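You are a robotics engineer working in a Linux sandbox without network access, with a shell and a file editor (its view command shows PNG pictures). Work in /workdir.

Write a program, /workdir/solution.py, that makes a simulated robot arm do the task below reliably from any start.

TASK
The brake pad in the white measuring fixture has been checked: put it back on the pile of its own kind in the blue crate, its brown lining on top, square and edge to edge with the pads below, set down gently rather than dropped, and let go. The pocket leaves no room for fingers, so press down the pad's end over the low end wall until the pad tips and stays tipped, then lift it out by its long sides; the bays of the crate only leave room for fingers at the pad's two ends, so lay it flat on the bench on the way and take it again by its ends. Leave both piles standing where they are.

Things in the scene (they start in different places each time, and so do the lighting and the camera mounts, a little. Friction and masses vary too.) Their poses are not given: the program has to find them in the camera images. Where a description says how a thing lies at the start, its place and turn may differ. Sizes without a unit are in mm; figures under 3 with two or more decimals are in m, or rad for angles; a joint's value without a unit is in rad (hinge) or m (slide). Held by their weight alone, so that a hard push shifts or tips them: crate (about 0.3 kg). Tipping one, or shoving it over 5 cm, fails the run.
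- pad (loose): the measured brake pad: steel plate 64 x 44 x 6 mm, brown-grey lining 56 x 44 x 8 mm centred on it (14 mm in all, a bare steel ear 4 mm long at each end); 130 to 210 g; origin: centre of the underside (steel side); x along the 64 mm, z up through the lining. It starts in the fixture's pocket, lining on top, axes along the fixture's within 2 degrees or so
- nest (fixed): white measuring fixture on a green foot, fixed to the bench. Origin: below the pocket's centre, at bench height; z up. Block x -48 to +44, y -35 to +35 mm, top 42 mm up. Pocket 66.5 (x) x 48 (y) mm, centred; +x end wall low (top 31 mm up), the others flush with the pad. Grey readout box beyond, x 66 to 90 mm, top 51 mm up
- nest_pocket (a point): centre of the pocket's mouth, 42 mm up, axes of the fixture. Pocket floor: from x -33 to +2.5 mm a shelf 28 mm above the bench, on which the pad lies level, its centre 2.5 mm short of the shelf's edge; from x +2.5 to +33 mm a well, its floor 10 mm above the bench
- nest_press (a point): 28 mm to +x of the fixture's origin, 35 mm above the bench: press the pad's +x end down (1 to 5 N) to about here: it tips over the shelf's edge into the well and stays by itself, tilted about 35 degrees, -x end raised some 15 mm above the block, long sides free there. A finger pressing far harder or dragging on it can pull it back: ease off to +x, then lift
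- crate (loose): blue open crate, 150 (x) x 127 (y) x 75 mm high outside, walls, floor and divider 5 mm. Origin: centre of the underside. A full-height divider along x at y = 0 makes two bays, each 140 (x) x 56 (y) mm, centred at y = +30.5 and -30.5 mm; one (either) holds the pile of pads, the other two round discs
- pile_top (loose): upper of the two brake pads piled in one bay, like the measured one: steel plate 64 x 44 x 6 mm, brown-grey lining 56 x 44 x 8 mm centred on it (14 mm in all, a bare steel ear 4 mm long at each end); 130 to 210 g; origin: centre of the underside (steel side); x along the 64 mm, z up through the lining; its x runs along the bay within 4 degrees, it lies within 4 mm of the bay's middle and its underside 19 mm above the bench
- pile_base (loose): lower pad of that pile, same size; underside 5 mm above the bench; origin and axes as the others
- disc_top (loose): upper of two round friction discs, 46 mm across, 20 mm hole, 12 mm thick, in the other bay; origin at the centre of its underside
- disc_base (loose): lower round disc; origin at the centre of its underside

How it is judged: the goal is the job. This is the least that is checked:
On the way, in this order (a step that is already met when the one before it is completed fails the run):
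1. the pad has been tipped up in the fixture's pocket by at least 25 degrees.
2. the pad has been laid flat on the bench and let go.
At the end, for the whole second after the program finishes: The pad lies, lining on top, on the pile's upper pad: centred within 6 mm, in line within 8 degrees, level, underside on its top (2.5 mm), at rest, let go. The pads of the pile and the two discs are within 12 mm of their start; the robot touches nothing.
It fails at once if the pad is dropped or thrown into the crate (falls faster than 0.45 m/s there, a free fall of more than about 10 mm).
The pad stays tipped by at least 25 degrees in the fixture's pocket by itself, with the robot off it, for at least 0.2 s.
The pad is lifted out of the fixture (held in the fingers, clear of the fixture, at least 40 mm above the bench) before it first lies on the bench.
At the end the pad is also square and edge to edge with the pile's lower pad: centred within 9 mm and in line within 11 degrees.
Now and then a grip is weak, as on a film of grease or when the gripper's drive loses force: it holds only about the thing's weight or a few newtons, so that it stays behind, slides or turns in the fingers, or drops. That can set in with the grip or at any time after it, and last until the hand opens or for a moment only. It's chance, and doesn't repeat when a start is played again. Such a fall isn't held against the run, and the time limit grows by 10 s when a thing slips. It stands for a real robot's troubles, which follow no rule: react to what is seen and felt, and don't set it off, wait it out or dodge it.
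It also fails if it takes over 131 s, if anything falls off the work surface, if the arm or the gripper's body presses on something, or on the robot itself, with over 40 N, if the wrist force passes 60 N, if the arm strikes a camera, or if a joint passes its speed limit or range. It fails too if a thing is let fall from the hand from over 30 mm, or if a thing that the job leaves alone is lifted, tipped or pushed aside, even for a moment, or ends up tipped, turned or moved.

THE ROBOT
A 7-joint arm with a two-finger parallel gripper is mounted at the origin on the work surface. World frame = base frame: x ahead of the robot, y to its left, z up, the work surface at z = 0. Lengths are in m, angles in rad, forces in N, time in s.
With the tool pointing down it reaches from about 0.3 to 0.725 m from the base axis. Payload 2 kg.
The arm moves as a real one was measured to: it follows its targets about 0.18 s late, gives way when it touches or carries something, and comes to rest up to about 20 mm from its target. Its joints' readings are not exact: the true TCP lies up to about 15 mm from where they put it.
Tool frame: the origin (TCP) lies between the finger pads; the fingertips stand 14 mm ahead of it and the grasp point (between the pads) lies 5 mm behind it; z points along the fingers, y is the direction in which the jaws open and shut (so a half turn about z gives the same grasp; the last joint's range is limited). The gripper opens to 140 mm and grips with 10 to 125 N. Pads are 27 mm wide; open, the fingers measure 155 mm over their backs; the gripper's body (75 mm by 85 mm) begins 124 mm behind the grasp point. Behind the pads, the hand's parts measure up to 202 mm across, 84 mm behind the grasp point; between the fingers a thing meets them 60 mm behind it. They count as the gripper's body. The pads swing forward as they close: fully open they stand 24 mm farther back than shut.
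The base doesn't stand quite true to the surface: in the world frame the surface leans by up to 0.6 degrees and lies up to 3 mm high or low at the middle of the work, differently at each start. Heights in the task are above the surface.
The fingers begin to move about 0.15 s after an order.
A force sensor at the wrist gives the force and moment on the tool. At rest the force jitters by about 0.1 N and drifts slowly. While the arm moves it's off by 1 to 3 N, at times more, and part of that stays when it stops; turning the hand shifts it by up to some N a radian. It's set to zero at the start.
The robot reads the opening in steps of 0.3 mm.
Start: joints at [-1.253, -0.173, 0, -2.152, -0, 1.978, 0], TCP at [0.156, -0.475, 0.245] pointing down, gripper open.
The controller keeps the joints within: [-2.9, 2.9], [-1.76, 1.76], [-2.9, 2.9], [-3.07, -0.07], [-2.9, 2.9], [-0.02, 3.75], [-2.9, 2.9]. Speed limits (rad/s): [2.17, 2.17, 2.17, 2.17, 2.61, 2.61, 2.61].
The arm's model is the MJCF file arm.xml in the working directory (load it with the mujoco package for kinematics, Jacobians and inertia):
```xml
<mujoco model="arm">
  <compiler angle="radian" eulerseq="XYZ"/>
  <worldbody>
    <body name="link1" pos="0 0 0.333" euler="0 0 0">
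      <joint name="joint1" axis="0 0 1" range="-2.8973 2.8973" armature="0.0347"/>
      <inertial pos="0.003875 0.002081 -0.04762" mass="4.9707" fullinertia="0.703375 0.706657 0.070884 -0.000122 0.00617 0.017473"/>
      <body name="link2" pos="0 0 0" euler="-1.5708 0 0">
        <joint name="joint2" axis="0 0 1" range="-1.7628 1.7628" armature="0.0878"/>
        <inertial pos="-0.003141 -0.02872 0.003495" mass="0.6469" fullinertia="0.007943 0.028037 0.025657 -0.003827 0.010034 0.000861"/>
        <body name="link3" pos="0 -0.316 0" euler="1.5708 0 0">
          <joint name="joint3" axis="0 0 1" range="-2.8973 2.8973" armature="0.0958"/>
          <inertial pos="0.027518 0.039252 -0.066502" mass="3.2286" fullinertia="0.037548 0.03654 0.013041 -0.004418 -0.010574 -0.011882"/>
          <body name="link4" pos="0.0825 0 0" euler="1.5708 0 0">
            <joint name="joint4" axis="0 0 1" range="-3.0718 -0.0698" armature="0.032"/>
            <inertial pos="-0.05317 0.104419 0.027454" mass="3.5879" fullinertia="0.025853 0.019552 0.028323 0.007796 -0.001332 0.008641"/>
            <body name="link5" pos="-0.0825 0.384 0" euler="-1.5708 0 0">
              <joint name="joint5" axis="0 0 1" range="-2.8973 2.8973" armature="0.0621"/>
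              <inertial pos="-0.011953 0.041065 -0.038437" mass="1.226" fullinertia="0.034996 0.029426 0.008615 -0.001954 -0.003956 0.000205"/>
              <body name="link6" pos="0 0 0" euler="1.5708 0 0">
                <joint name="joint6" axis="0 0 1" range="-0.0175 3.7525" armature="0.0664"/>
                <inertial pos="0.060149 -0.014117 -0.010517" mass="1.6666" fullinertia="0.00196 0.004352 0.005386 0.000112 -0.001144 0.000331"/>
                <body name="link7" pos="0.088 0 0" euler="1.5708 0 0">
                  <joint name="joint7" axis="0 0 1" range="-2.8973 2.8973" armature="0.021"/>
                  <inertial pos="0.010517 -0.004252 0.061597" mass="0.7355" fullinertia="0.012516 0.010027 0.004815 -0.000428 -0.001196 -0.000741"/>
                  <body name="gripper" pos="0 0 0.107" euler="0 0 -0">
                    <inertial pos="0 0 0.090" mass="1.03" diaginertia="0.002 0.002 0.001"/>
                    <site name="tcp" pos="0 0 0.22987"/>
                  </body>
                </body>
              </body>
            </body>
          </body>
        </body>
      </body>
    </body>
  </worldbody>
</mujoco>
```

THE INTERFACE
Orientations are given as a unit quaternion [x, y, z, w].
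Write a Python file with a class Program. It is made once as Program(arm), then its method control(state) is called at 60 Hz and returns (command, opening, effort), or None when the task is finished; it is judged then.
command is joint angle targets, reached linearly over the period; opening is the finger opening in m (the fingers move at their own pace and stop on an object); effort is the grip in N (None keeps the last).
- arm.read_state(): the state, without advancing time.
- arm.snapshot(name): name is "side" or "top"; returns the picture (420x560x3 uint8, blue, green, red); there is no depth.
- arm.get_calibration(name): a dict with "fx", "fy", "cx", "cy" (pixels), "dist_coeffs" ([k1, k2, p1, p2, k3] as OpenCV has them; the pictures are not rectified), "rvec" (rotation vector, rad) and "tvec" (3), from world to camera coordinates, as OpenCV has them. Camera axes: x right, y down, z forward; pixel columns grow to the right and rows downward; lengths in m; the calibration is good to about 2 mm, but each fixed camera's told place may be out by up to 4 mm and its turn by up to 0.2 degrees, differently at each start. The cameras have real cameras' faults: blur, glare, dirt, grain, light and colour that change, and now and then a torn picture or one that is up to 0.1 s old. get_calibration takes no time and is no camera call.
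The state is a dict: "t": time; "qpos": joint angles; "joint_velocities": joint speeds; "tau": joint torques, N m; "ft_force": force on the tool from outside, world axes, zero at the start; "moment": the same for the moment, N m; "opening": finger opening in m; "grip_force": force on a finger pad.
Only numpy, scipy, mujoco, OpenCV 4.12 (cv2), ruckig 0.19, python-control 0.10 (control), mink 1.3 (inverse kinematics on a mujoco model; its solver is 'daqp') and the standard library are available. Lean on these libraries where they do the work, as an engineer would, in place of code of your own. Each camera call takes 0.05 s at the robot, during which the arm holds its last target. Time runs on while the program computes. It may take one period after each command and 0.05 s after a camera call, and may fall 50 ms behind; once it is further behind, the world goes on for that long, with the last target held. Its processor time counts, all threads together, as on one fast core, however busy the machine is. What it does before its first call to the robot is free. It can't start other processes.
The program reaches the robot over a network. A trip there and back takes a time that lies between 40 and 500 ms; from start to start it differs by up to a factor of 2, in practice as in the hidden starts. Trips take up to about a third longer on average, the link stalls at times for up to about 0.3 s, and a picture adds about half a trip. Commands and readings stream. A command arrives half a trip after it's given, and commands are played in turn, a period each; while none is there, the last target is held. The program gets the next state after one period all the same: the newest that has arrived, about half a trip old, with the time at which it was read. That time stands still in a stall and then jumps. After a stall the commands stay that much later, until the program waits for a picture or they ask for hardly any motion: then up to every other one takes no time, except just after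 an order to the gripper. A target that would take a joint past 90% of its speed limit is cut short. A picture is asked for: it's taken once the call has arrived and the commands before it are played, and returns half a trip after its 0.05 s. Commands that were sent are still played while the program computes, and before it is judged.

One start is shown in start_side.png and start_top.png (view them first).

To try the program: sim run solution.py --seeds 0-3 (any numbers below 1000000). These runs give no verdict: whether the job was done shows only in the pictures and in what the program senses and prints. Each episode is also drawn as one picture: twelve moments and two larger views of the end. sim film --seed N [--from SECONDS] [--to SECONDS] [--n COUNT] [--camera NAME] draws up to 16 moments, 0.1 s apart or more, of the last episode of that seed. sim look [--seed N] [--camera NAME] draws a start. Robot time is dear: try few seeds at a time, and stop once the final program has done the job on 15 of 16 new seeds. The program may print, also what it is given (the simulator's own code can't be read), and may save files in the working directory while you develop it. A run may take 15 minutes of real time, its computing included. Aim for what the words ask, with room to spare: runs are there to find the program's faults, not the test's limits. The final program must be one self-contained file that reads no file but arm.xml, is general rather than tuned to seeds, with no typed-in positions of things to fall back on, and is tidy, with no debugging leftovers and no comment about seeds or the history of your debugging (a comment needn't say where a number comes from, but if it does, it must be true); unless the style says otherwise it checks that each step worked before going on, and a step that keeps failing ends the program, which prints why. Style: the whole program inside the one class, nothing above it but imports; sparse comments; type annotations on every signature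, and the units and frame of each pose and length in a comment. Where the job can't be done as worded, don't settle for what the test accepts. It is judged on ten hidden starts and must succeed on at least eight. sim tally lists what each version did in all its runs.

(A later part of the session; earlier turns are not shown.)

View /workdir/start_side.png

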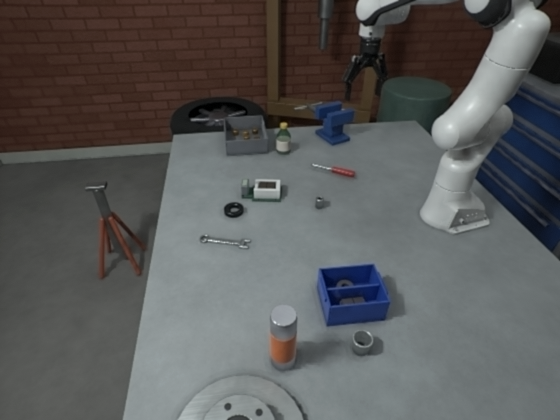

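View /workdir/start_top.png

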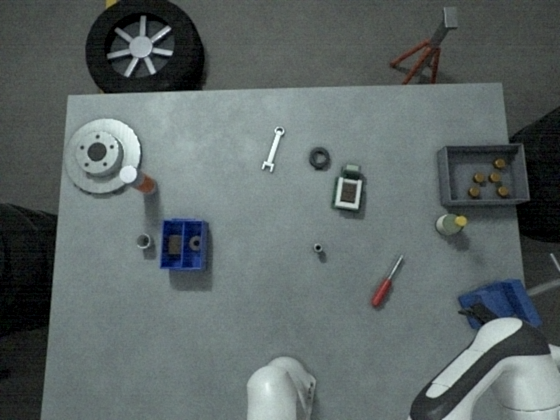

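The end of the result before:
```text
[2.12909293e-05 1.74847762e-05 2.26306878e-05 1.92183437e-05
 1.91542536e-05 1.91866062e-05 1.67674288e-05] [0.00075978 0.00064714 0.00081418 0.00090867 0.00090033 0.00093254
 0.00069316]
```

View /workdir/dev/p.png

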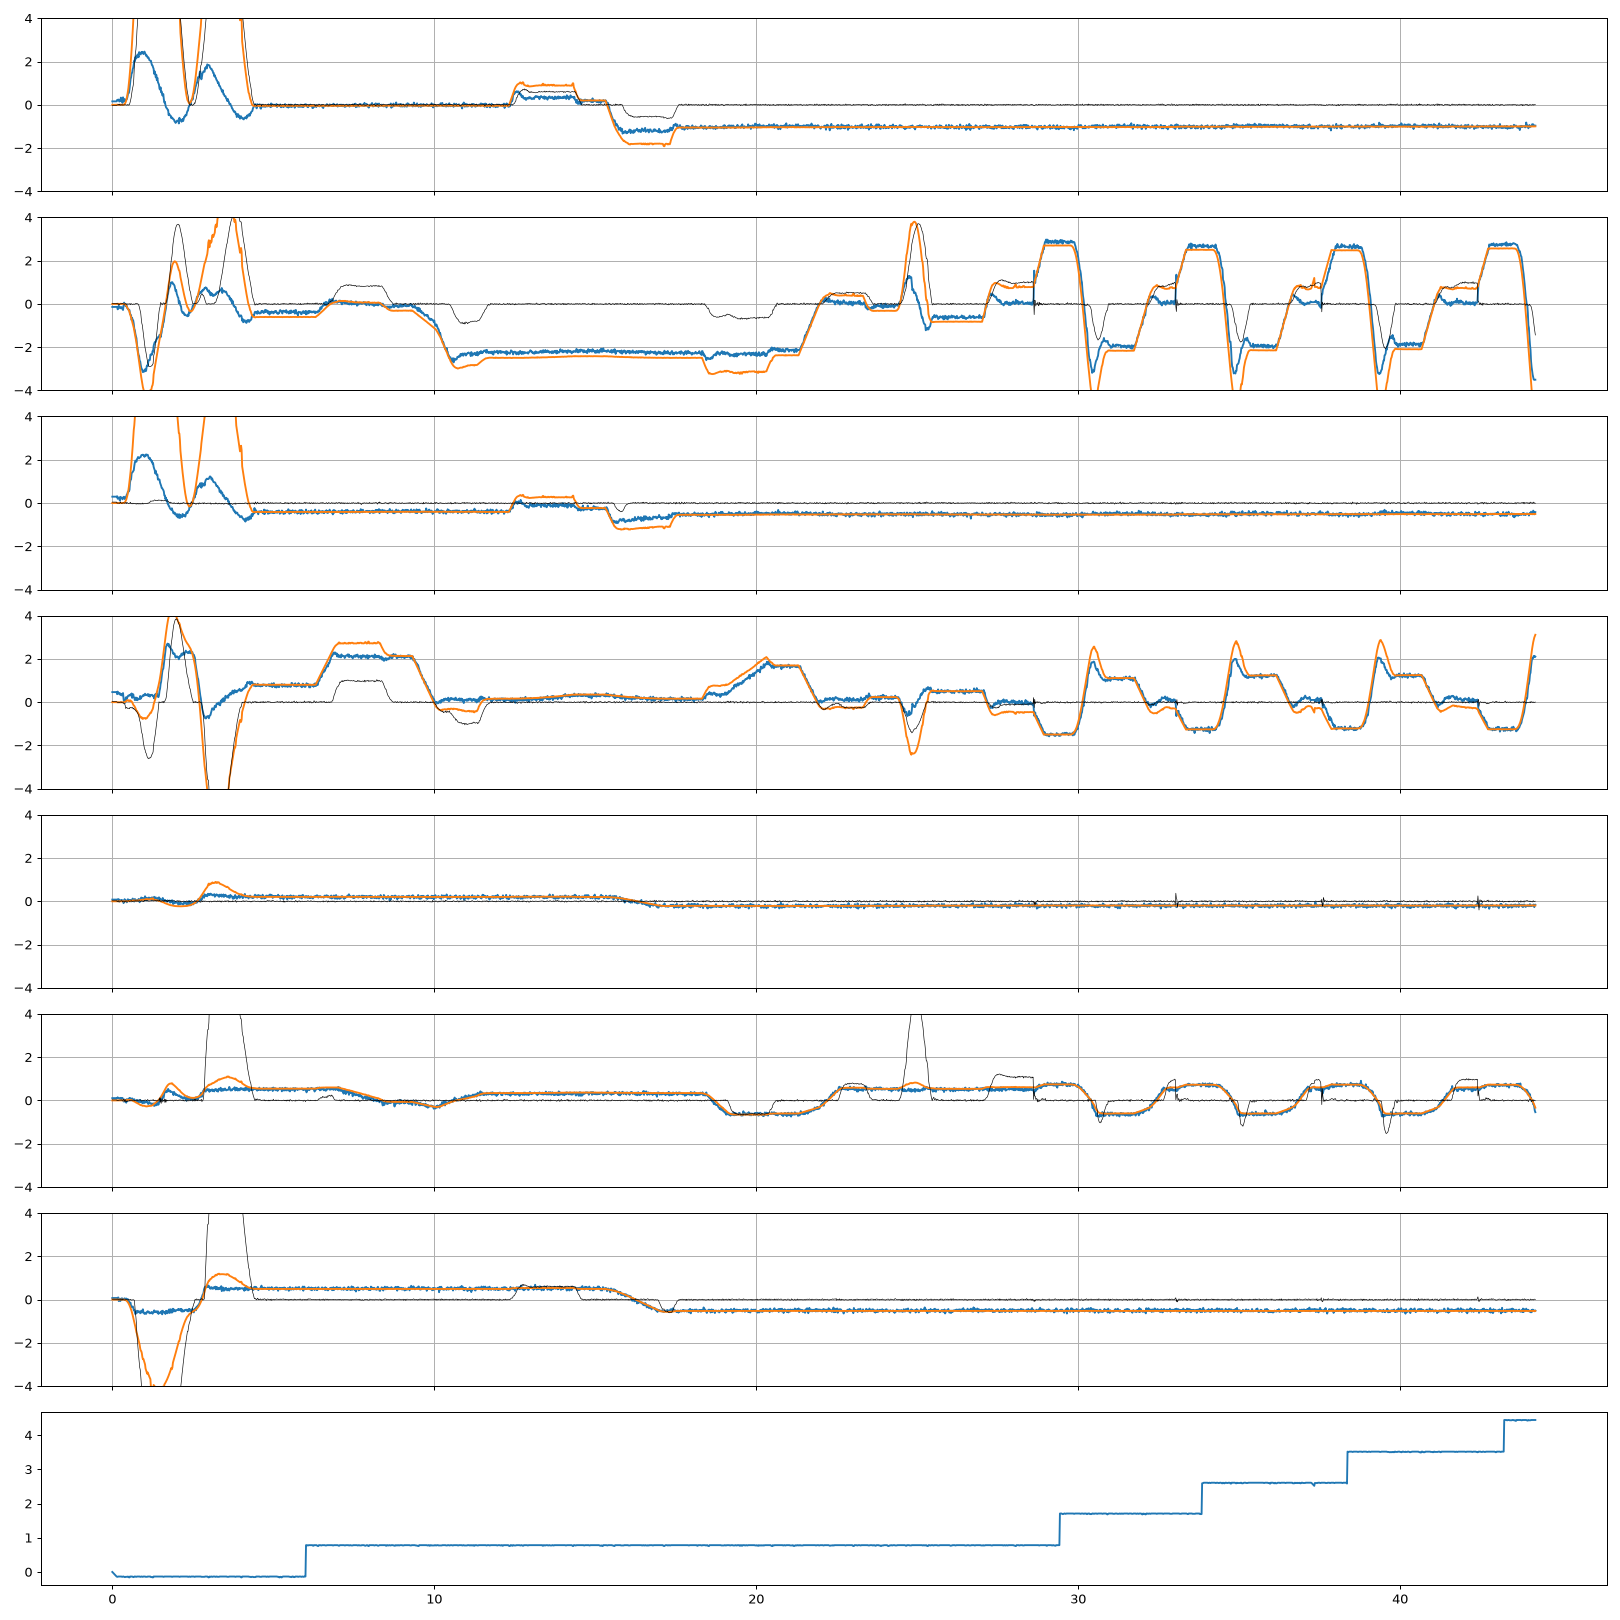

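```bash
cd /workdir/dev; cat >> id1.py <<'E'
Dq=np.diag([4,6,5,5,3,2,1.]);Dx=np.diag([37,37,37,2,2,2.])
for L in range(15,25):
    qd=np.vstack([qc[:1].repeat(L,0),qc[:-L]])
    pr=np.array([(Kq+J.T@Kx2@J)@(a_-b)-(Dq+J.T@Dx@J)@w for J,a_,b,w in zip(Jl,qd,q,v)])
    print(L,np.round(np.std((tau-G-pr)[:1600],0),3),np.round(np.mean((tau-G-pr)[:1600],0),3))
from scipy.signal import savgol_filter
acc=savgol_filter(q,15,3,deriv=2,delta=1/60,axis=0);I=[]
for x,w,a_ in zip(q,v,acc):
    d.qpos[:]=x;d.qvel[:]=w;mujoco.mj_forward(m,d);d.qacc[:]=a_;r=np.zeros(7);mujoco.mj_rne(m,d,1,r);I.append(r+m.dof_armature*a_)
F=tau-np.array(I)
fig,a=plt.subplots(2,4,figsize=(18,9));a=a.ravel()
for i in range(7):a[i].scatter(v[:1650,i],F[:1650,i],c=t[:1650],s=5);a[i].grid()
plt.tight_layout();plt.savefig('p.png',dpi=80)
E
python id1.py
```

View /workdir/dev/p.png

```text
[2.12909293e-05 1.74847762e-05 2.26306878e-05 1.92183437e-05
 1.91542536e-05 1.91866062e-05 1.67674288e-05] [0.00075978 0.00064714 0.00081418 0.00090867 0.00090033 0.00093254
 0.00069316]
15 [2.731 0.768 1.99  0.811 0.109 0.137 0.488] [-0.874  0.011 -0.621  0.148 -0.026 -0.063  0.105]
16 [2.369 0.662 1.715 0.705 0.097 0.123 0.423] [-0.755  0.04  -0.532  0.124 -0.022 -0.059  0.093]
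17 [2.007 0.556 1.441 0.599 0.085 0.109 0.359] [-0.636  0.069 -0.442  0.1   -0.018 -0.055  0.081]
18 [1.646 0.45  1.168 0.493 0.074 0.096 0.295] [-0.517  0.098 -0.352  0.076 -0.014 -0.051  0.069]
19 [1.285 0.346 0.895 0.387 0.064 0.084 0.231] [-0.398  0.127 -0.263  0.052 -0.01  -0.047  0.058]
20 [0.926 0.243 0.624 0.283 0.056 0.072 0.168] [-0.28   0.156 -0.174  0.028 -0.006 -0.043  0.046]
21 [0.571 0.147 0.36  0.184 0.051 0.063 0.108] [-0.161  0.185 -0.084  0.004 -0.002 -0.039  0.034]
22 [0.244 0.085 0.143 0.103 0.05  0.056 0.061] [-0.042  0.214  0.005 -0.02   0.002 -0.035  0.022]
23 [0.236 0.124 0.249 0.103 0.051 0.053 0.065] [ 0.076  0.242  0.094 -0.045  0.006 -0.031  0.011]
24 [0.561 0.215 0.503 0.184 0.056 0.054 0.116] [ 0.195  0.271  0.183 -0.069  0.01  -0.027 -0.001]
```

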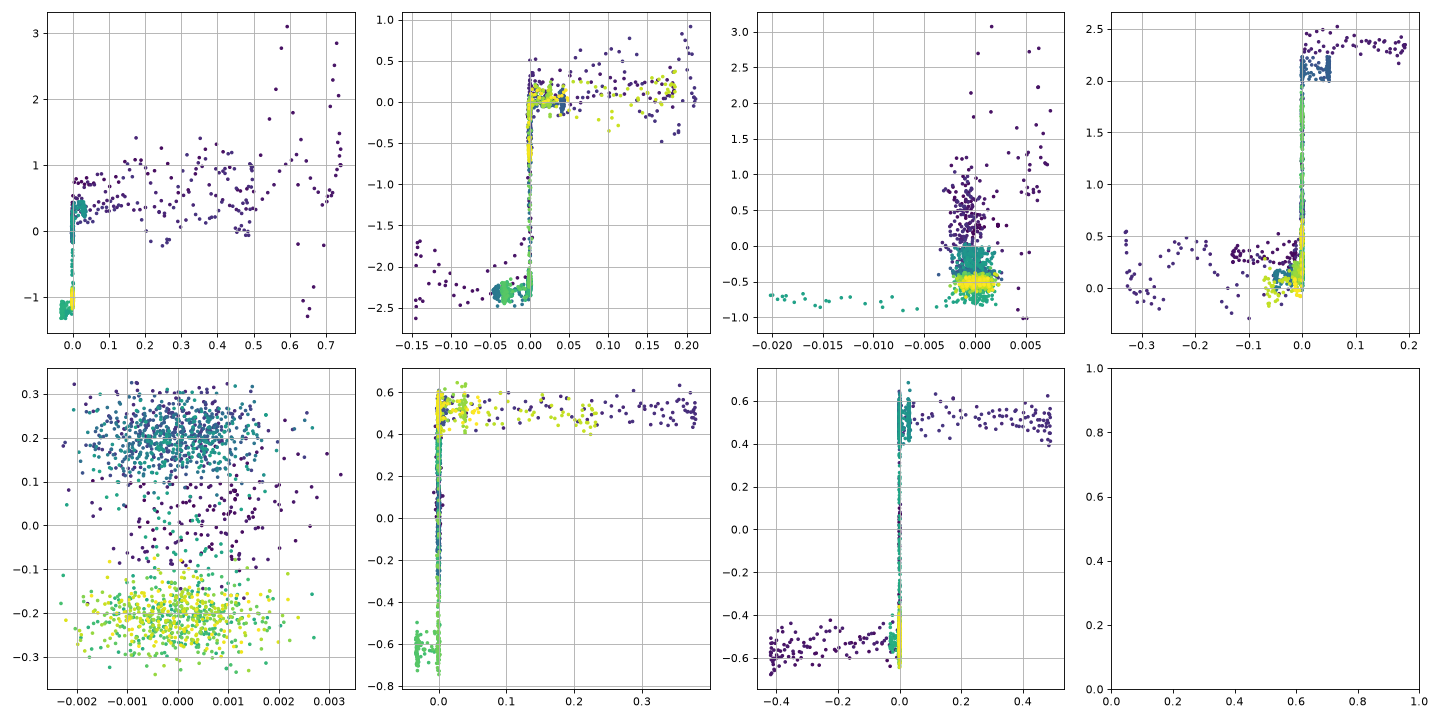

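```bash
cd /workdir/dev; cat > vis.py <<'E'
import pickle,cv2,numpy as np,time
from scipy.spatial.transform import Rotation
class V:
    # boxes: (x0,x1,y0,y1,z0,z1,material) in mm
    PAD=[(-32,32,-22,22,0,6,0),(-28,-1,-22,22,6,14,1),(1,28,-22,22,6,14,1),(-1,1,-22,22,6,13.5,2)]
    NEST=[(-48,44,24,35,6,42,3),(-48,44,-35,-24,6,42,3),(-48,-33.25,-24,24,6,42,3),(33.25,44,-24,24,6,31,4),
          (-33.25,2.5,-24,24,6,28,5),(2.5,33.25,-24,24,6,10,5),(66,90,-25,25,6,51,6),(-54,50,-47,47,0,6,7),(50,94,-32,32,0,6,7)]
    CRATE=[(-75,75,58.5,63.5,0,75,3),(-75,75,-63.5,-58.5,0,75,4),(-75,75,-2.5,2.5,0,75,5),(70,75,-58.5,58.5,0,75,6),(-75,-70,-58.5,58.5,0,75,7),(-70,70,-58.5,58.5,0,5,8)]
    def __init__(s,cal):
        s.cam={}
        for n,c in cal.items():
            R=cv2.Rodrigues(c['rvec'])[0]
            s.cam[n]=dict(c,K=np.array([[c['fx'],0,c['cx']],[0,c['fy'],c['cy']],[0,0,1]]),R=R,eye=-R.T@c['tvec'])
    def project(s,n,p):
        c=s.cam[n]; return cv2.projectPoints(np.asarray(p,float).reshape(-1,3),c['rvec'],c['tvec'],c['K'],c['dist_coeffs'])[0][:,0]
    def ortho(s,n,img,pose,xs,ys,z):
        X,Y=np.meshgrid(xs,ys,indexing='ij');c,sn=np.cos(pose[2]),np.sin(pose[2])
        uv=s.project(n,np.c_[(pose[0]+c*X-sn*Y).ravel(),(pose[1]+sn*X+c*Y).ravel(),np.full(X.size,z)]).astype(np.float32).reshape(*X.shape,2)
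        return cv2.remap(img,uv,None,cv2.INTER_LINEAR,borderMode=cv2.BORDER_REPLICATE)
def load(s):
    d=pickle.load(open(f'data/s{s}.pkl','rb'));return V(d['cal']),{n:np.median(np.array(d['img'][n][:3]),0).astype(np.float32) for n in d['img']}
def detect(v,img):
    st=0.003;xs=np.arange(0.15,0.85,st);ys=np.arange(-0.6,0.6,st)
    o=v.ortho('top',img,(0,0,0),xs,ys,0.042);o=o/np.median(o.reshape(-1,3),0)
    blue=np.clip(((o[...,0]-o[...,2])/(o[...,0]+o[...,2]+0.05)-0.15)/0.15,0,1)
    lum=np.log(o.mean(2)+0.1);green=np.clip((o[...,1]-(o[...,0]+o[...,2])/2)/(o.mean(2)+0.1)*3,-0.5,1)
    g=np.arange(-36,37)*3.;GX,GY=np.meshgrid(g,g,indexing='ij');best=[[],[]]
    for yaw in np.radians(np.arange(-180,180,6)):
        x=np.cos(yaw)*GX+np.sin(yaw)*GY;y=np.abs(-np.sin(yaw)*GX+np.cos(yaw)*GY)
        lin=(abs(x)<30)&(y<22);wh=(x>-48)&(x<44)&(y<35)&~((x>-33)&(y<24));gr=(x>48)&(x<66)&(y<30)
        t=wh/wh.sum()-lin/lin.sum();t2=gr/gr.sum()-wh/wh.sum()
        a=cv2.matchTemplate(lum,t.astype(np.float32),cv2.TM_CCORR);b=cv2.matchTemplate(green.astype(np.float32),t2.astype(np.float32),cv2.TM_CCORR)
        r=np.maximum(a,0)*np.maximum(b+0.1,0)
        i,j=np.unravel_index(r.argmax(),r.shape);best[0].append((r[i,j],xs[i+36],ys[j+36],yaw))
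        if abs(yaw)<=np.pi/2:
            ins=(abs(x)<78)&(y<67);out=(abs(x)<92)&(y<81)&~ins
            r=cv2.matchTemplate(blue.astype(np.float32),(ins/ins.sum()-out/out.sum()).astype(np.float32),cv2.TM_CCORR)
            i,j=np.unravel_index(r.argmax(),r.shape);best[1].append((r[i,j],xs[i+36],ys[j+36],yaw))
    out=[]
    for b in best:
        b.sort(reverse=True);sec=[c for c in b if np.hypot(c[1]-b[0][1],c[2]-b[0][2])>0.03 or abs(c[3]-b[0][3])>1]
        print('  ',np.round(b[0],3),np.round(sec[0],3));out.append(np.array(b[0][1:]))
    return out
if __name__=='__main__':
    rows=[]
    for s in range(10):
        v,im=load(s);t=time.time();n,c=detect(v,im['top']);print(s,time.time()-t)
        g=np.arange(-0.1,0.1,0.0005)
        rows.append(np.hstack([v.ortho('top',im['top'],n,g+0.02,g,0.006),v.ortho('side',im['side'],n,g+0.02,g,0.006)]))
    cv2.imwrite('c1.png',np.vstack([np.hstack(rows[i:i+2]) for i in (0,2,4,6)]))
E
python vis.py
```

View /workdir/dev/c1.png

```text
   [ 0.259  0.624 -0.189  0.209] [ 0.217  0.543 -0.204 -2.932]
   [ 0.618  0.588 -0.234  0.209] [ 0.516  0.57  -0.231 -1.361]
0 0.2586400508880615
   [ 0.355  0.462 -0.333  0.314] [0.218 0.528 0.384 1.571]
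   [ 0.534  0.573  0.342 -0.105] [0.519 0.588 0.339 1.571]
1 0.2539479732513428
   [ 0.663  0.417  0.12  -0.419] [ 0.362  0.432 -0.27   2.723]
   [ 0.649  0.453 -0.318 -0.314] [ 0.5    0.438 -0.309  1.257]
2 0.29648900032043457
   [ 0.663  0.555 -0.165  0.314] [0.289 0.642 0.141 1.257]
   [ 0.628  0.582  0.12  -0.314] [0.382 0.597 0.123 1.571]
3 0.1858668327331543
   [0.753 0.534 0.21  0.   ] [ 0.222  0.534  0.21  -3.142]
   [ 0.525  0.648 -0.255 -0.314] [ 0.392  0.699 -0.267  1.152]
4 0.2543497085571289
   [0.323 0.519 0.312 0.733] [ 0.189  0.597 -0.189 -0.209]
   [ 0.676  0.549 -0.216 -0.209] [ 0.458  0.567 -0.216  1.571]
5 0.2790687084197998
   [0.474 0.525 0.285 0.   ] [ 0.178  0.606 -0.147  1.571]
   [ 0.616  0.624 -0.186 -0.105] [ 0.491  0.645 -0.186  1.571]
6 0.3928396701812744
   [0.556 0.528 0.279 0.524] [ 0.287  0.468 -0.285 -0.314]
   [ 0.626  0.414 -0.303 -0.314] [ 0.501  0.399 -0.297  1.361]
7 0.24179410934448242
   [0.888 0.393 0.225 0.209] [ 0.318  0.606 -0.378 -1.571]
   [ 0.608  0.57  -0.336 -0.105] [ 0.456  0.588 -0.333  1.571]
8 0.28995680809020996
   [ 0.408  0.624 -0.168  0.419] [0.188 0.615 0.285 1.885]
   [0.608 0.579 0.234 0.314] [ 0.36   0.597  0.252 -0.838]
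9 0.30350542068481445
[ WARN:0@5.517] global loadsave.cpp:1063 imwrite_ Unsupported depth image for selected encoder is fallbacked to CV_8U.
```

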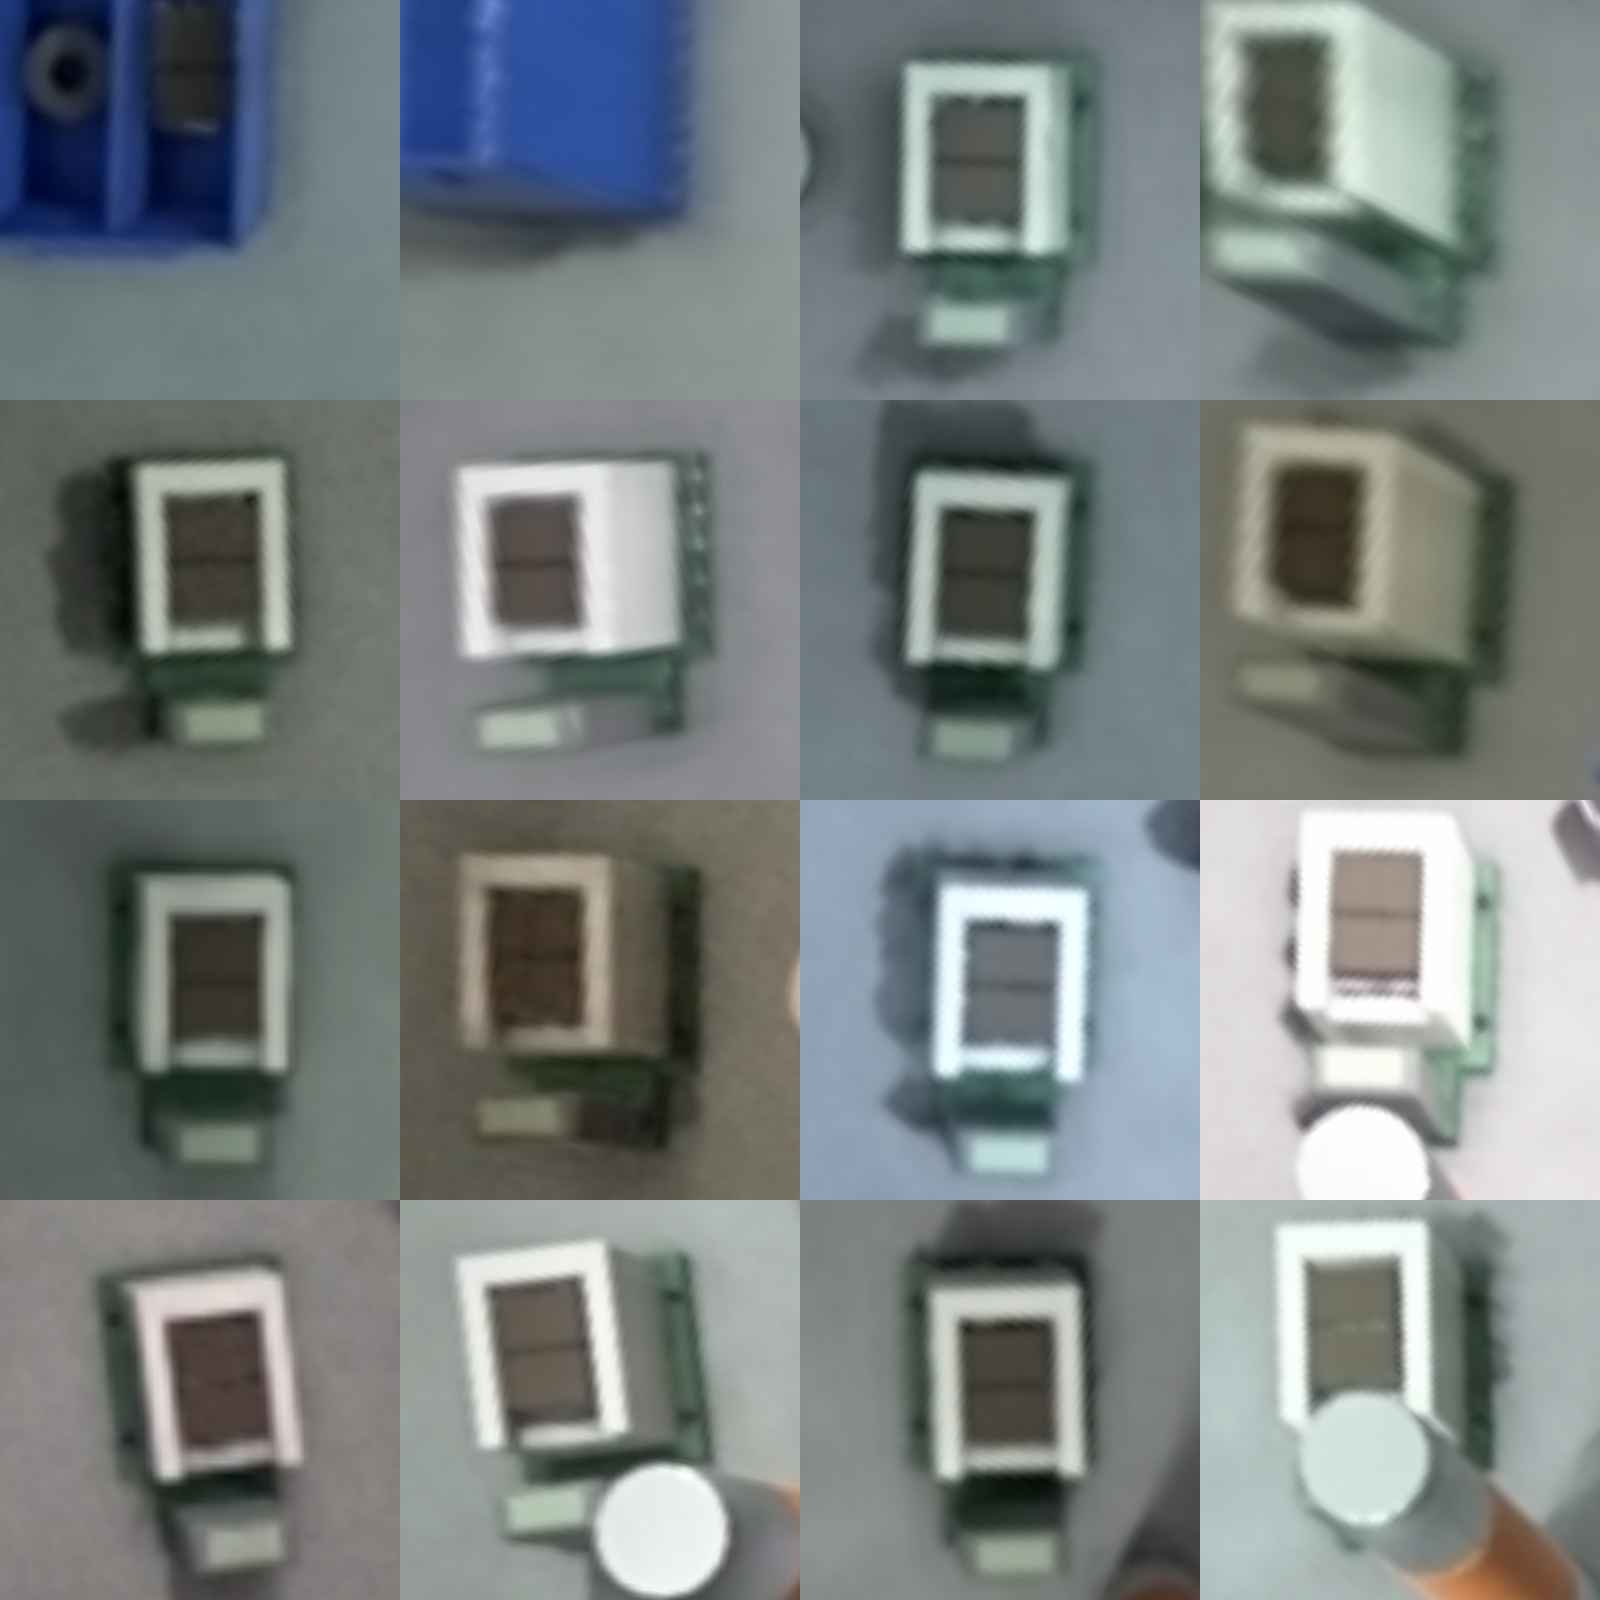

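```bash
cd /workdir/dev; cat > vis2.py <<'E'
from vis import *
def Rz(a): return Rotation.from_euler('z',a).as_matrix()
def frame(x,y,yaw,z=0.,pitch=0.):
    T=np.eye(4);T[:3,:3]=Rotation.from_euler('ZY',[yaw,pitch]).as_matrix();T[:3,3]=x,y,z;return T
V.NEST=V.NEST[:6]+[(66,90,-26,26,6,50,6),(70,86,-20,20,50,51,8),(-51,47,-47,47,0,6,7),(47,92,-32,32,0,6,7)]
def patch(v,n,img,pts,margin=3):
    uv=v.project(n,pts);lo=np.maximum(np.floor(uv.min(0)).astype(int)-margin-2,0);hi=np.minimum(np.ceil(uv.max(0)).astype(int)+margin+3,[560,420])
    U,W=np.meshgrid(np.arange(lo[0],hi[0]),np.arange(lo[1],hi[1]))
    k=np.arange(8);sub=np.c_[(k+.5)/8,((3*k)%8+.5)/8]-.5
    px=(np.stack([U,W],-1).reshape(-1,1,2)+sub).reshape(-1,1,2)
    c=v.cam[n];d=cv2.undistortPoints(px,c['K'],c['dist_coeffs'])[:,0];d=c['R'].T@np.r_[d.T,np.ones((1,len(d)))]
    m=np.zeros(U.shape,np.uint8);cv2.fillConvexPoly(m,cv2.convexHull(np.round(uv-lo).astype(np.int32)),1);m=cv2.dilate(m,cv2.getStructuringElement(cv2.MORPH_ELLIPSE,(2*margin+1,)*2))
    return dict(eye=c['eye'],rays=d.astype(np.float32),mask=m>0,img=img[lo[1]:hi[1],lo[0]:hi[0]])
def render(p,bodies):
    N=p['rays'].shape[1];depth=np.full(N,np.inf,np.float32);lab=np.zeros(N,np.int64)
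    for T,boxes in bodies:
        o=(T[:3,:3].T@(p['eye']-T[:3,3])*1e3);inv=1/(T[:3,:3].T.astype(np.float32)@p['rays']+np.float32(1e-12))
        for b in boxes:
            e=(np.reshape(b[:6],(3,2))-o[:,None]).astype(np.float32);a=e[:,:1]*inv;c=e[:,1:]*inv
            t=np.minimum(a,c);near=t.max(0);i=np.flatnonzero((near<np.maximum(a,c).min(0))&(near<depth))
            depth[i]=near[i];lab[i]=1+3*b[6]+t[:,i].argmax(0)
    L=34;cov=np.bincount(np.arange(N)//8*L+lab,minlength=N//8*L).reshape(*p['mask'].shape,L).astype(np.float32)/8
    return cv2.GaussianBlur(cov,(5,5),0.7)[p['mask']]
def fit(p,scene,x0,step,iters=6,show=None):
    x=np.array(x0,float);step=np.array(step);y=p['img'][p['mask']].reshape(p['mask'].sum(),-1);w=np.ones((len(y),1))
    for it in range(iters+1):
        A=render(p,scene(x))
        for _ in range(2):
            P=np.linalg.solve(A.T@(A*w)+0.02*np.eye(A.shape[1]),(A*w).T);col=P@(y-y.mean(0));r=y-y.mean(0)-A@col
            r2=(r**2).sum(1,keepdims=True);w=1/(1+r2/(6*np.median(r2)))
        if it==iters:break
        J=[(render(p,scene(x+d))-render(p,scene(x-d)))@col/2 for d in np.diag(step)]
        J=np.array([((j-A@(P@j))*np.sqrt(w)).ravel() for j in J]).T
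        dx=np.linalg.solve(J.T@J+1e-3*np.eye(len(x)),J.T@(r*np.sqrt(w)).ravel());x+=np.clip(dx*1.3,-3,3)*step
        if abs(dx).max()<0.08: break
    if show is not None:
        o=np.zeros_like(p['img']);o[p['mask']]=(A@col+y.mean(0)).reshape(o[p['mask']].shape);show.append((p['img'],o))
    return x,1-r2.sum()/((y-y.mean(0))**2).sum(),it
def corners(T,b):
    return np.array([(T@[x/1e3,y/1e3,z/1e3,1])[:3] for x in b[0:2] for y in b[2:4] for z in b[4:6]])
def detect2(v,img):
    st=0.003;xs=np.arange(0.15,0.85,st);ys=np.arange(-0.6,0.6,st)
    o=v.ortho('top',img,(0,0,0),xs,ys,0.042);o=o/np.median(o.reshape(-1,3),0)
    blue=np.clip(((o[...,0]-o[...,2])/(o[...,0]+o[...,2]+0.05)-0.15)/0.15,0,1)
    lum=np.log(o.mean(2)+0.1);green=(o[...,1]-np.maximum(o[...,0],o[...,2]))/(o.mean(2)+0.1)
    F=np.dstack([lum,2*np.clip(green,0,.3),blue]).astype(np.float32)
    g=np.arange(-33,34)*3.;GX,GY=np.meshgrid(g,g,indexing='ij');best=[[],[]]
    for yaw in np.radians(np.arange(-180,180,7.5)):
        x=np.cos(yaw)*GX+np.sin(yaw)*GY;y=np.abs(-np.sin(yaw)*GX+np.cos(yaw)*GY)
        lin=(abs(x)<32)&(y<23);wh=(x>-48)&(x<44)&(y<35)&~lin;gr=(x>46)&(x<66)&(y<30);m=((x>-54)&(x<66)&(y<40))
        t=np.dstack([.5*wh-.6*lin-.5*gr-.2*(m&~wh&~lin&~gr),.4*gr,0*x]).astype(np.float32)
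        t-=t[m].mean(0);t*=m[...,None];t/=np.linalg.norm(t)
        mf=m.astype(np.float32);S=cv2.filter2D(F,-1,mf);S2=cv2.filter2D((F**2).sum(2),-1,mf)
        r=sum(cv2.filter2D(F[...,k],-1,t[...,k]) for k in (0,1))/np.sqrt(S2-(S**2).sum(2)/m.sum()+0.01*m.sum())
        i,j=np.unravel_index(r.argmax(),r.shape);best[0].append((r[i,j],xs[i],ys[j],yaw))
        if abs(yaw)<=np.pi/2:
            ins=(abs(x)<78)&(y<67);out=(abs(x)<92)&(y<81)&~ins
            r=cv2.filter2D(F[...,2],-1,(ins/ins.sum()-out/out.sum()).astype(np.float32))
            i,j=np.unravel_index(r.argmax(),r.shape);best[1].append((r[i,j],xs[i],ys[j],yaw))
    out=[]
    for b in best:
        b.sort(reverse=True);sec=[c for c in b if np.hypot(c[1]-b[0][1],c[2]-b[0][2])>0.03 or abs(c[3]-b[0][3])>1]
        print('  ',np.round(b[0],3),np.round(sec[0],3));out.append(np.array(b[0][1:]))
    return out
if __name__=='__main__':
    rows=[];ST=(.001,.001,.02)
    for s in range(10):
        v,im=load(s);t=time.time();n,c=detect2(v,im['top']);sh=[];t1=time.time()
        p=patch(v,'top',im['top'],corners(frame(*n),(-48,90,-35,35,20,42)))
        n,q,it=fit(p,lambda x:[(frame(*x),V.NEST),(frame(*x,.028),V.PAD)],n,ST,show=sh);print(s,'nest',np.round(n,4),round(q,3),it)
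        cs=[]
        for c0 in (c,c+[0,0,np.pi/2]):
            p=patch(v,'top',im['top'],corners(frame(*c),(-78,78,-70,70,0,75)))
            cs.append(fit(p,lambda x:[(frame(*x),V.CRATE)]+[(frame(*x)@frame(0,y,0),[(-25,25,-22,22,5,31,9+(y>0))]) for y in(-.0305,.0305)],c0,ST,show=sh));print('  crate',np.round(cs[-1][0],4),cs[-1][1:])
        c=max(cs,key=lambda a:a[1])[0];C=frame(*c)
        for y in(-.0305,.0305):
            p=patch(v,'top',im['top'],corners(C@frame(0,y,0),(-42,42,-26,26,33,33)),2)
            x,q,it=fit(p,lambda x:[(C,V.CRATE),(C@frame(*x,.019),V.PAD)],(0,y,0),ST,show=sh);print('  pile',np.round((x-[0,y,0])*[1e3,1e3,57.3],1),round(q,3),it)
        print('  t',t1-t,time.time()-t1)
        rows.append(np.hstack([cv2.resize(a,(190,190),interpolation=cv2.INTER_CUBIC) for pr in sh for a in pr]))
    cv2.imwrite('c1.png',np.clip(np.vstack(rows)*1.3,0,255).astype(np.uint8))
E
OMP_NUM_THREADS=1 python vis2.py
```

View /workdir/dev/c1.png

```text
   [ 0.793  0.507  0.129 -0.916] [0.677 0.507 0.129 2.225]
   [ 0.606  0.588 -0.231  0.131] [ 0.515  0.57  -0.231 -1.44 ]
0 nest [ 0.5068  0.1277 -0.8841] 0.93 2
  crate [ 0.5833 -0.2311  0.1888] (np.float64(0.8457856542754602), 4)
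  crate [ 0.5887 -0.2353  1.7416] (np.float64(0.6689072852964413), 6)
  pile [1.4 6.  2.8] 0.784 6
  pile [-4.3  5.9  4.8] 0.915 6
  t 3.2602148056030273 0.8391122817993164
   [ 0.815  0.462 -0.333  0.262] [ 0.726  0.459 -0.333 -2.88 ]
   [ 0.524  0.573  0.342 -0.131] [0.519 0.588 0.339 1.571]
1 nest [ 0.4624 -0.3333  0.3046] 0.912 2
  crate [ 0.5658  0.3376 -0.0765] (np.float64(0.7026575241817772), 6)
  crate [0.572  0.3382 1.5097] (np.float64(0.44555105599293976), 6)
  pile [-0.8 -0.8 -0. ] 0.735 6
  pile [-2.1 -3.3 -3.3] 0.585 6
  t 2.7803030014038086 0.7838301658630371
   [ 0.834  0.417  0.123 -0.393] [0.745 0.414 0.123 2.749]
   [ 0.615  0.453 -0.318 -0.393] [ 0.485  0.438 -0.309  1.309]
2 nest [ 0.4168  0.1217 -0.3849] 0.928 3
  crate [ 0.4508 -0.3123 -0.3557] (np.float64(0.8262121638413418), 6)
  crate [ 0.4524 -0.3209  1.215 ] (np.float64(0.5939283304064493), 6)
  pile [ 1.1 -1.6  0.2] 0.869 6
  pile [ 3.4  4.6 -2.3] 0.908 6
  t 2.711482524871826 1.0737738609313965
   [ 0.8    0.555 -0.165  0.262] [ 0.738  0.552 -0.168 -2.88 ]
   [ 0.63   0.582  0.12  -0.262] [0.382 0.597 0.123 1.571]
3 nest [ 0.5573 -0.167   0.2574] 0.915 4
  crate [ 0.5762  0.1171 -0.2725] (np.float64(0.6297499759936728), 6)
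  crate [0.5841 0.1233 1.2989] (np.float64(0.5499375342321866), 6)
  pile [ 5.6  2.3 -0.1] 0.646 6
  pile [ 2.7 -7.8 -3.5] 0.743 6
  t 2.6963837146759033 0.993248701095581
   [0.847 0.537 0.21  0.   ] [ 0.771  0.534  0.21  -3.142]
   [ 0.526  0.648 -0.255 -0.262] [ 0.389  0.696 -0.27   1.178]
4 nest [ 0.5371  0.211  -0.0062] 0.934 3
  crate [ 0.6435 -0.2531 -0.2605] (np.float64(0.7259540464035361), 5)
  crate [ 0.6497 -0.2564  1.3071] (np.float64(0.5906168933581575), 4)
  pile [ 3.  -0.2  0.6] 0.755 6
  pile [-1.9  5.6  9.3] 0.496 6
  t 2.8922126293182373 0.6454424858093262
   [0.761 0.516 0.312 0.654] [ 0.723  0.516  0.312 -2.487]
   [ 0.656  0.549 -0.216 -0.262] [ 0.458  0.567 -0.216  1.571]
5 nest [0.5183 0.3149 0.6919] 0.912 5
  crate [ 0.5467 -0.2122 -0.2219] (np.float64(0.7983587020722427), 6)
  crate [ 0.5482 -0.2215  1.3541] (np.float64(0.6260536274497337), 6)
  pile [-4.9  5.9 -1.6] 0.896 6
  pile [-1.   2.3  0.9] 0.854 6
  t 2.9385769367218018 1.0005860328674316
   [0.795 0.528 0.285 0.131] [ 0.657  0.525  0.285 -3.011]
   [ 0.627  0.624 -0.186 -0.131] [ 0.491  0.645 -0.186  1.571]
6 nest [0.5289 0.2852 0.1234] 0.94 2
  crate [ 0.6157 -0.1848 -0.1386] (np.float64(0.8051011490337985), 6)
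  crate [ 0.6251 -0.1875  1.4459] (np.float64(0.6662915506545768), 4)
  pile [-7.1  6.1 -0.7] 0.648 6
  pile [5.2 2.7 1.4] 0.579 6
  t 2.70888352394104 0.8153622150421143
   [0.782 0.528 0.279 0.524] [ 0.711  0.525  0.276 -2.618]
   [ 0.622  0.414 -0.303 -0.262] [ 0.492  0.399 -0.297  1.309]
7 nest [0.5293 0.2799 0.5501] 0.96 2
  crate [ 0.4112 -0.3031 -0.2936] (np.float64(0.7056581439906587), 6)
  crate [ 0.4156 -0.3088  1.302 ] (np.float64(0.5015523371501232), 6)
  pile [-1.5  3.4 -0.4] 0.85 6
  pile [1.7 8.9 3.3] 0.727 6
  t 2.7540578842163086 1.0687456130981445
   [0.8   0.393 0.225 0.262] [ 0.645  0.39   0.225 -2.88 ]
   [ 0.605  0.57  -0.336 -0.131] [ 0.456  0.588 -0.333  1.571]
8 nest [0.3934 0.2268 0.2192] 0.943 2
  crate [ 0.5653 -0.3315 -0.0902] (np.float64(0.7184923399699525), 6)
  crate [ 0.5712 -0.3378  1.4702] (np.float64(0.6005038919173267), 6)
  pile [-1.5 12.  -1.7] 0.632 6
  pile [-3.5  6.  -1.4] 0.799 6
  t 2.544611692428589 0.7776436805725098
   [ 0.829  0.624 -0.168  0.393] [ 0.73   0.621 -0.168 -2.749]
   [0.591 0.579 0.237 0.262] [ 0.359  0.639  0.264 -0.916]
9 nest [ 0.6248 -0.168   0.392 ] 0.929 2
  crate [0.5737 0.2306 0.3354] (np.float64(0.7251331376272021), 6)
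  crate [0.5804 0.2349 1.8875] (np.float64(0.6147938000658789), 6)
  pile [  4.4 -10.1   3. ] 0.814 6
  pile [ 0.8  1.1 -6.6] 0.621 6
  t 2.7940375804901123 0.9074811935424805
```

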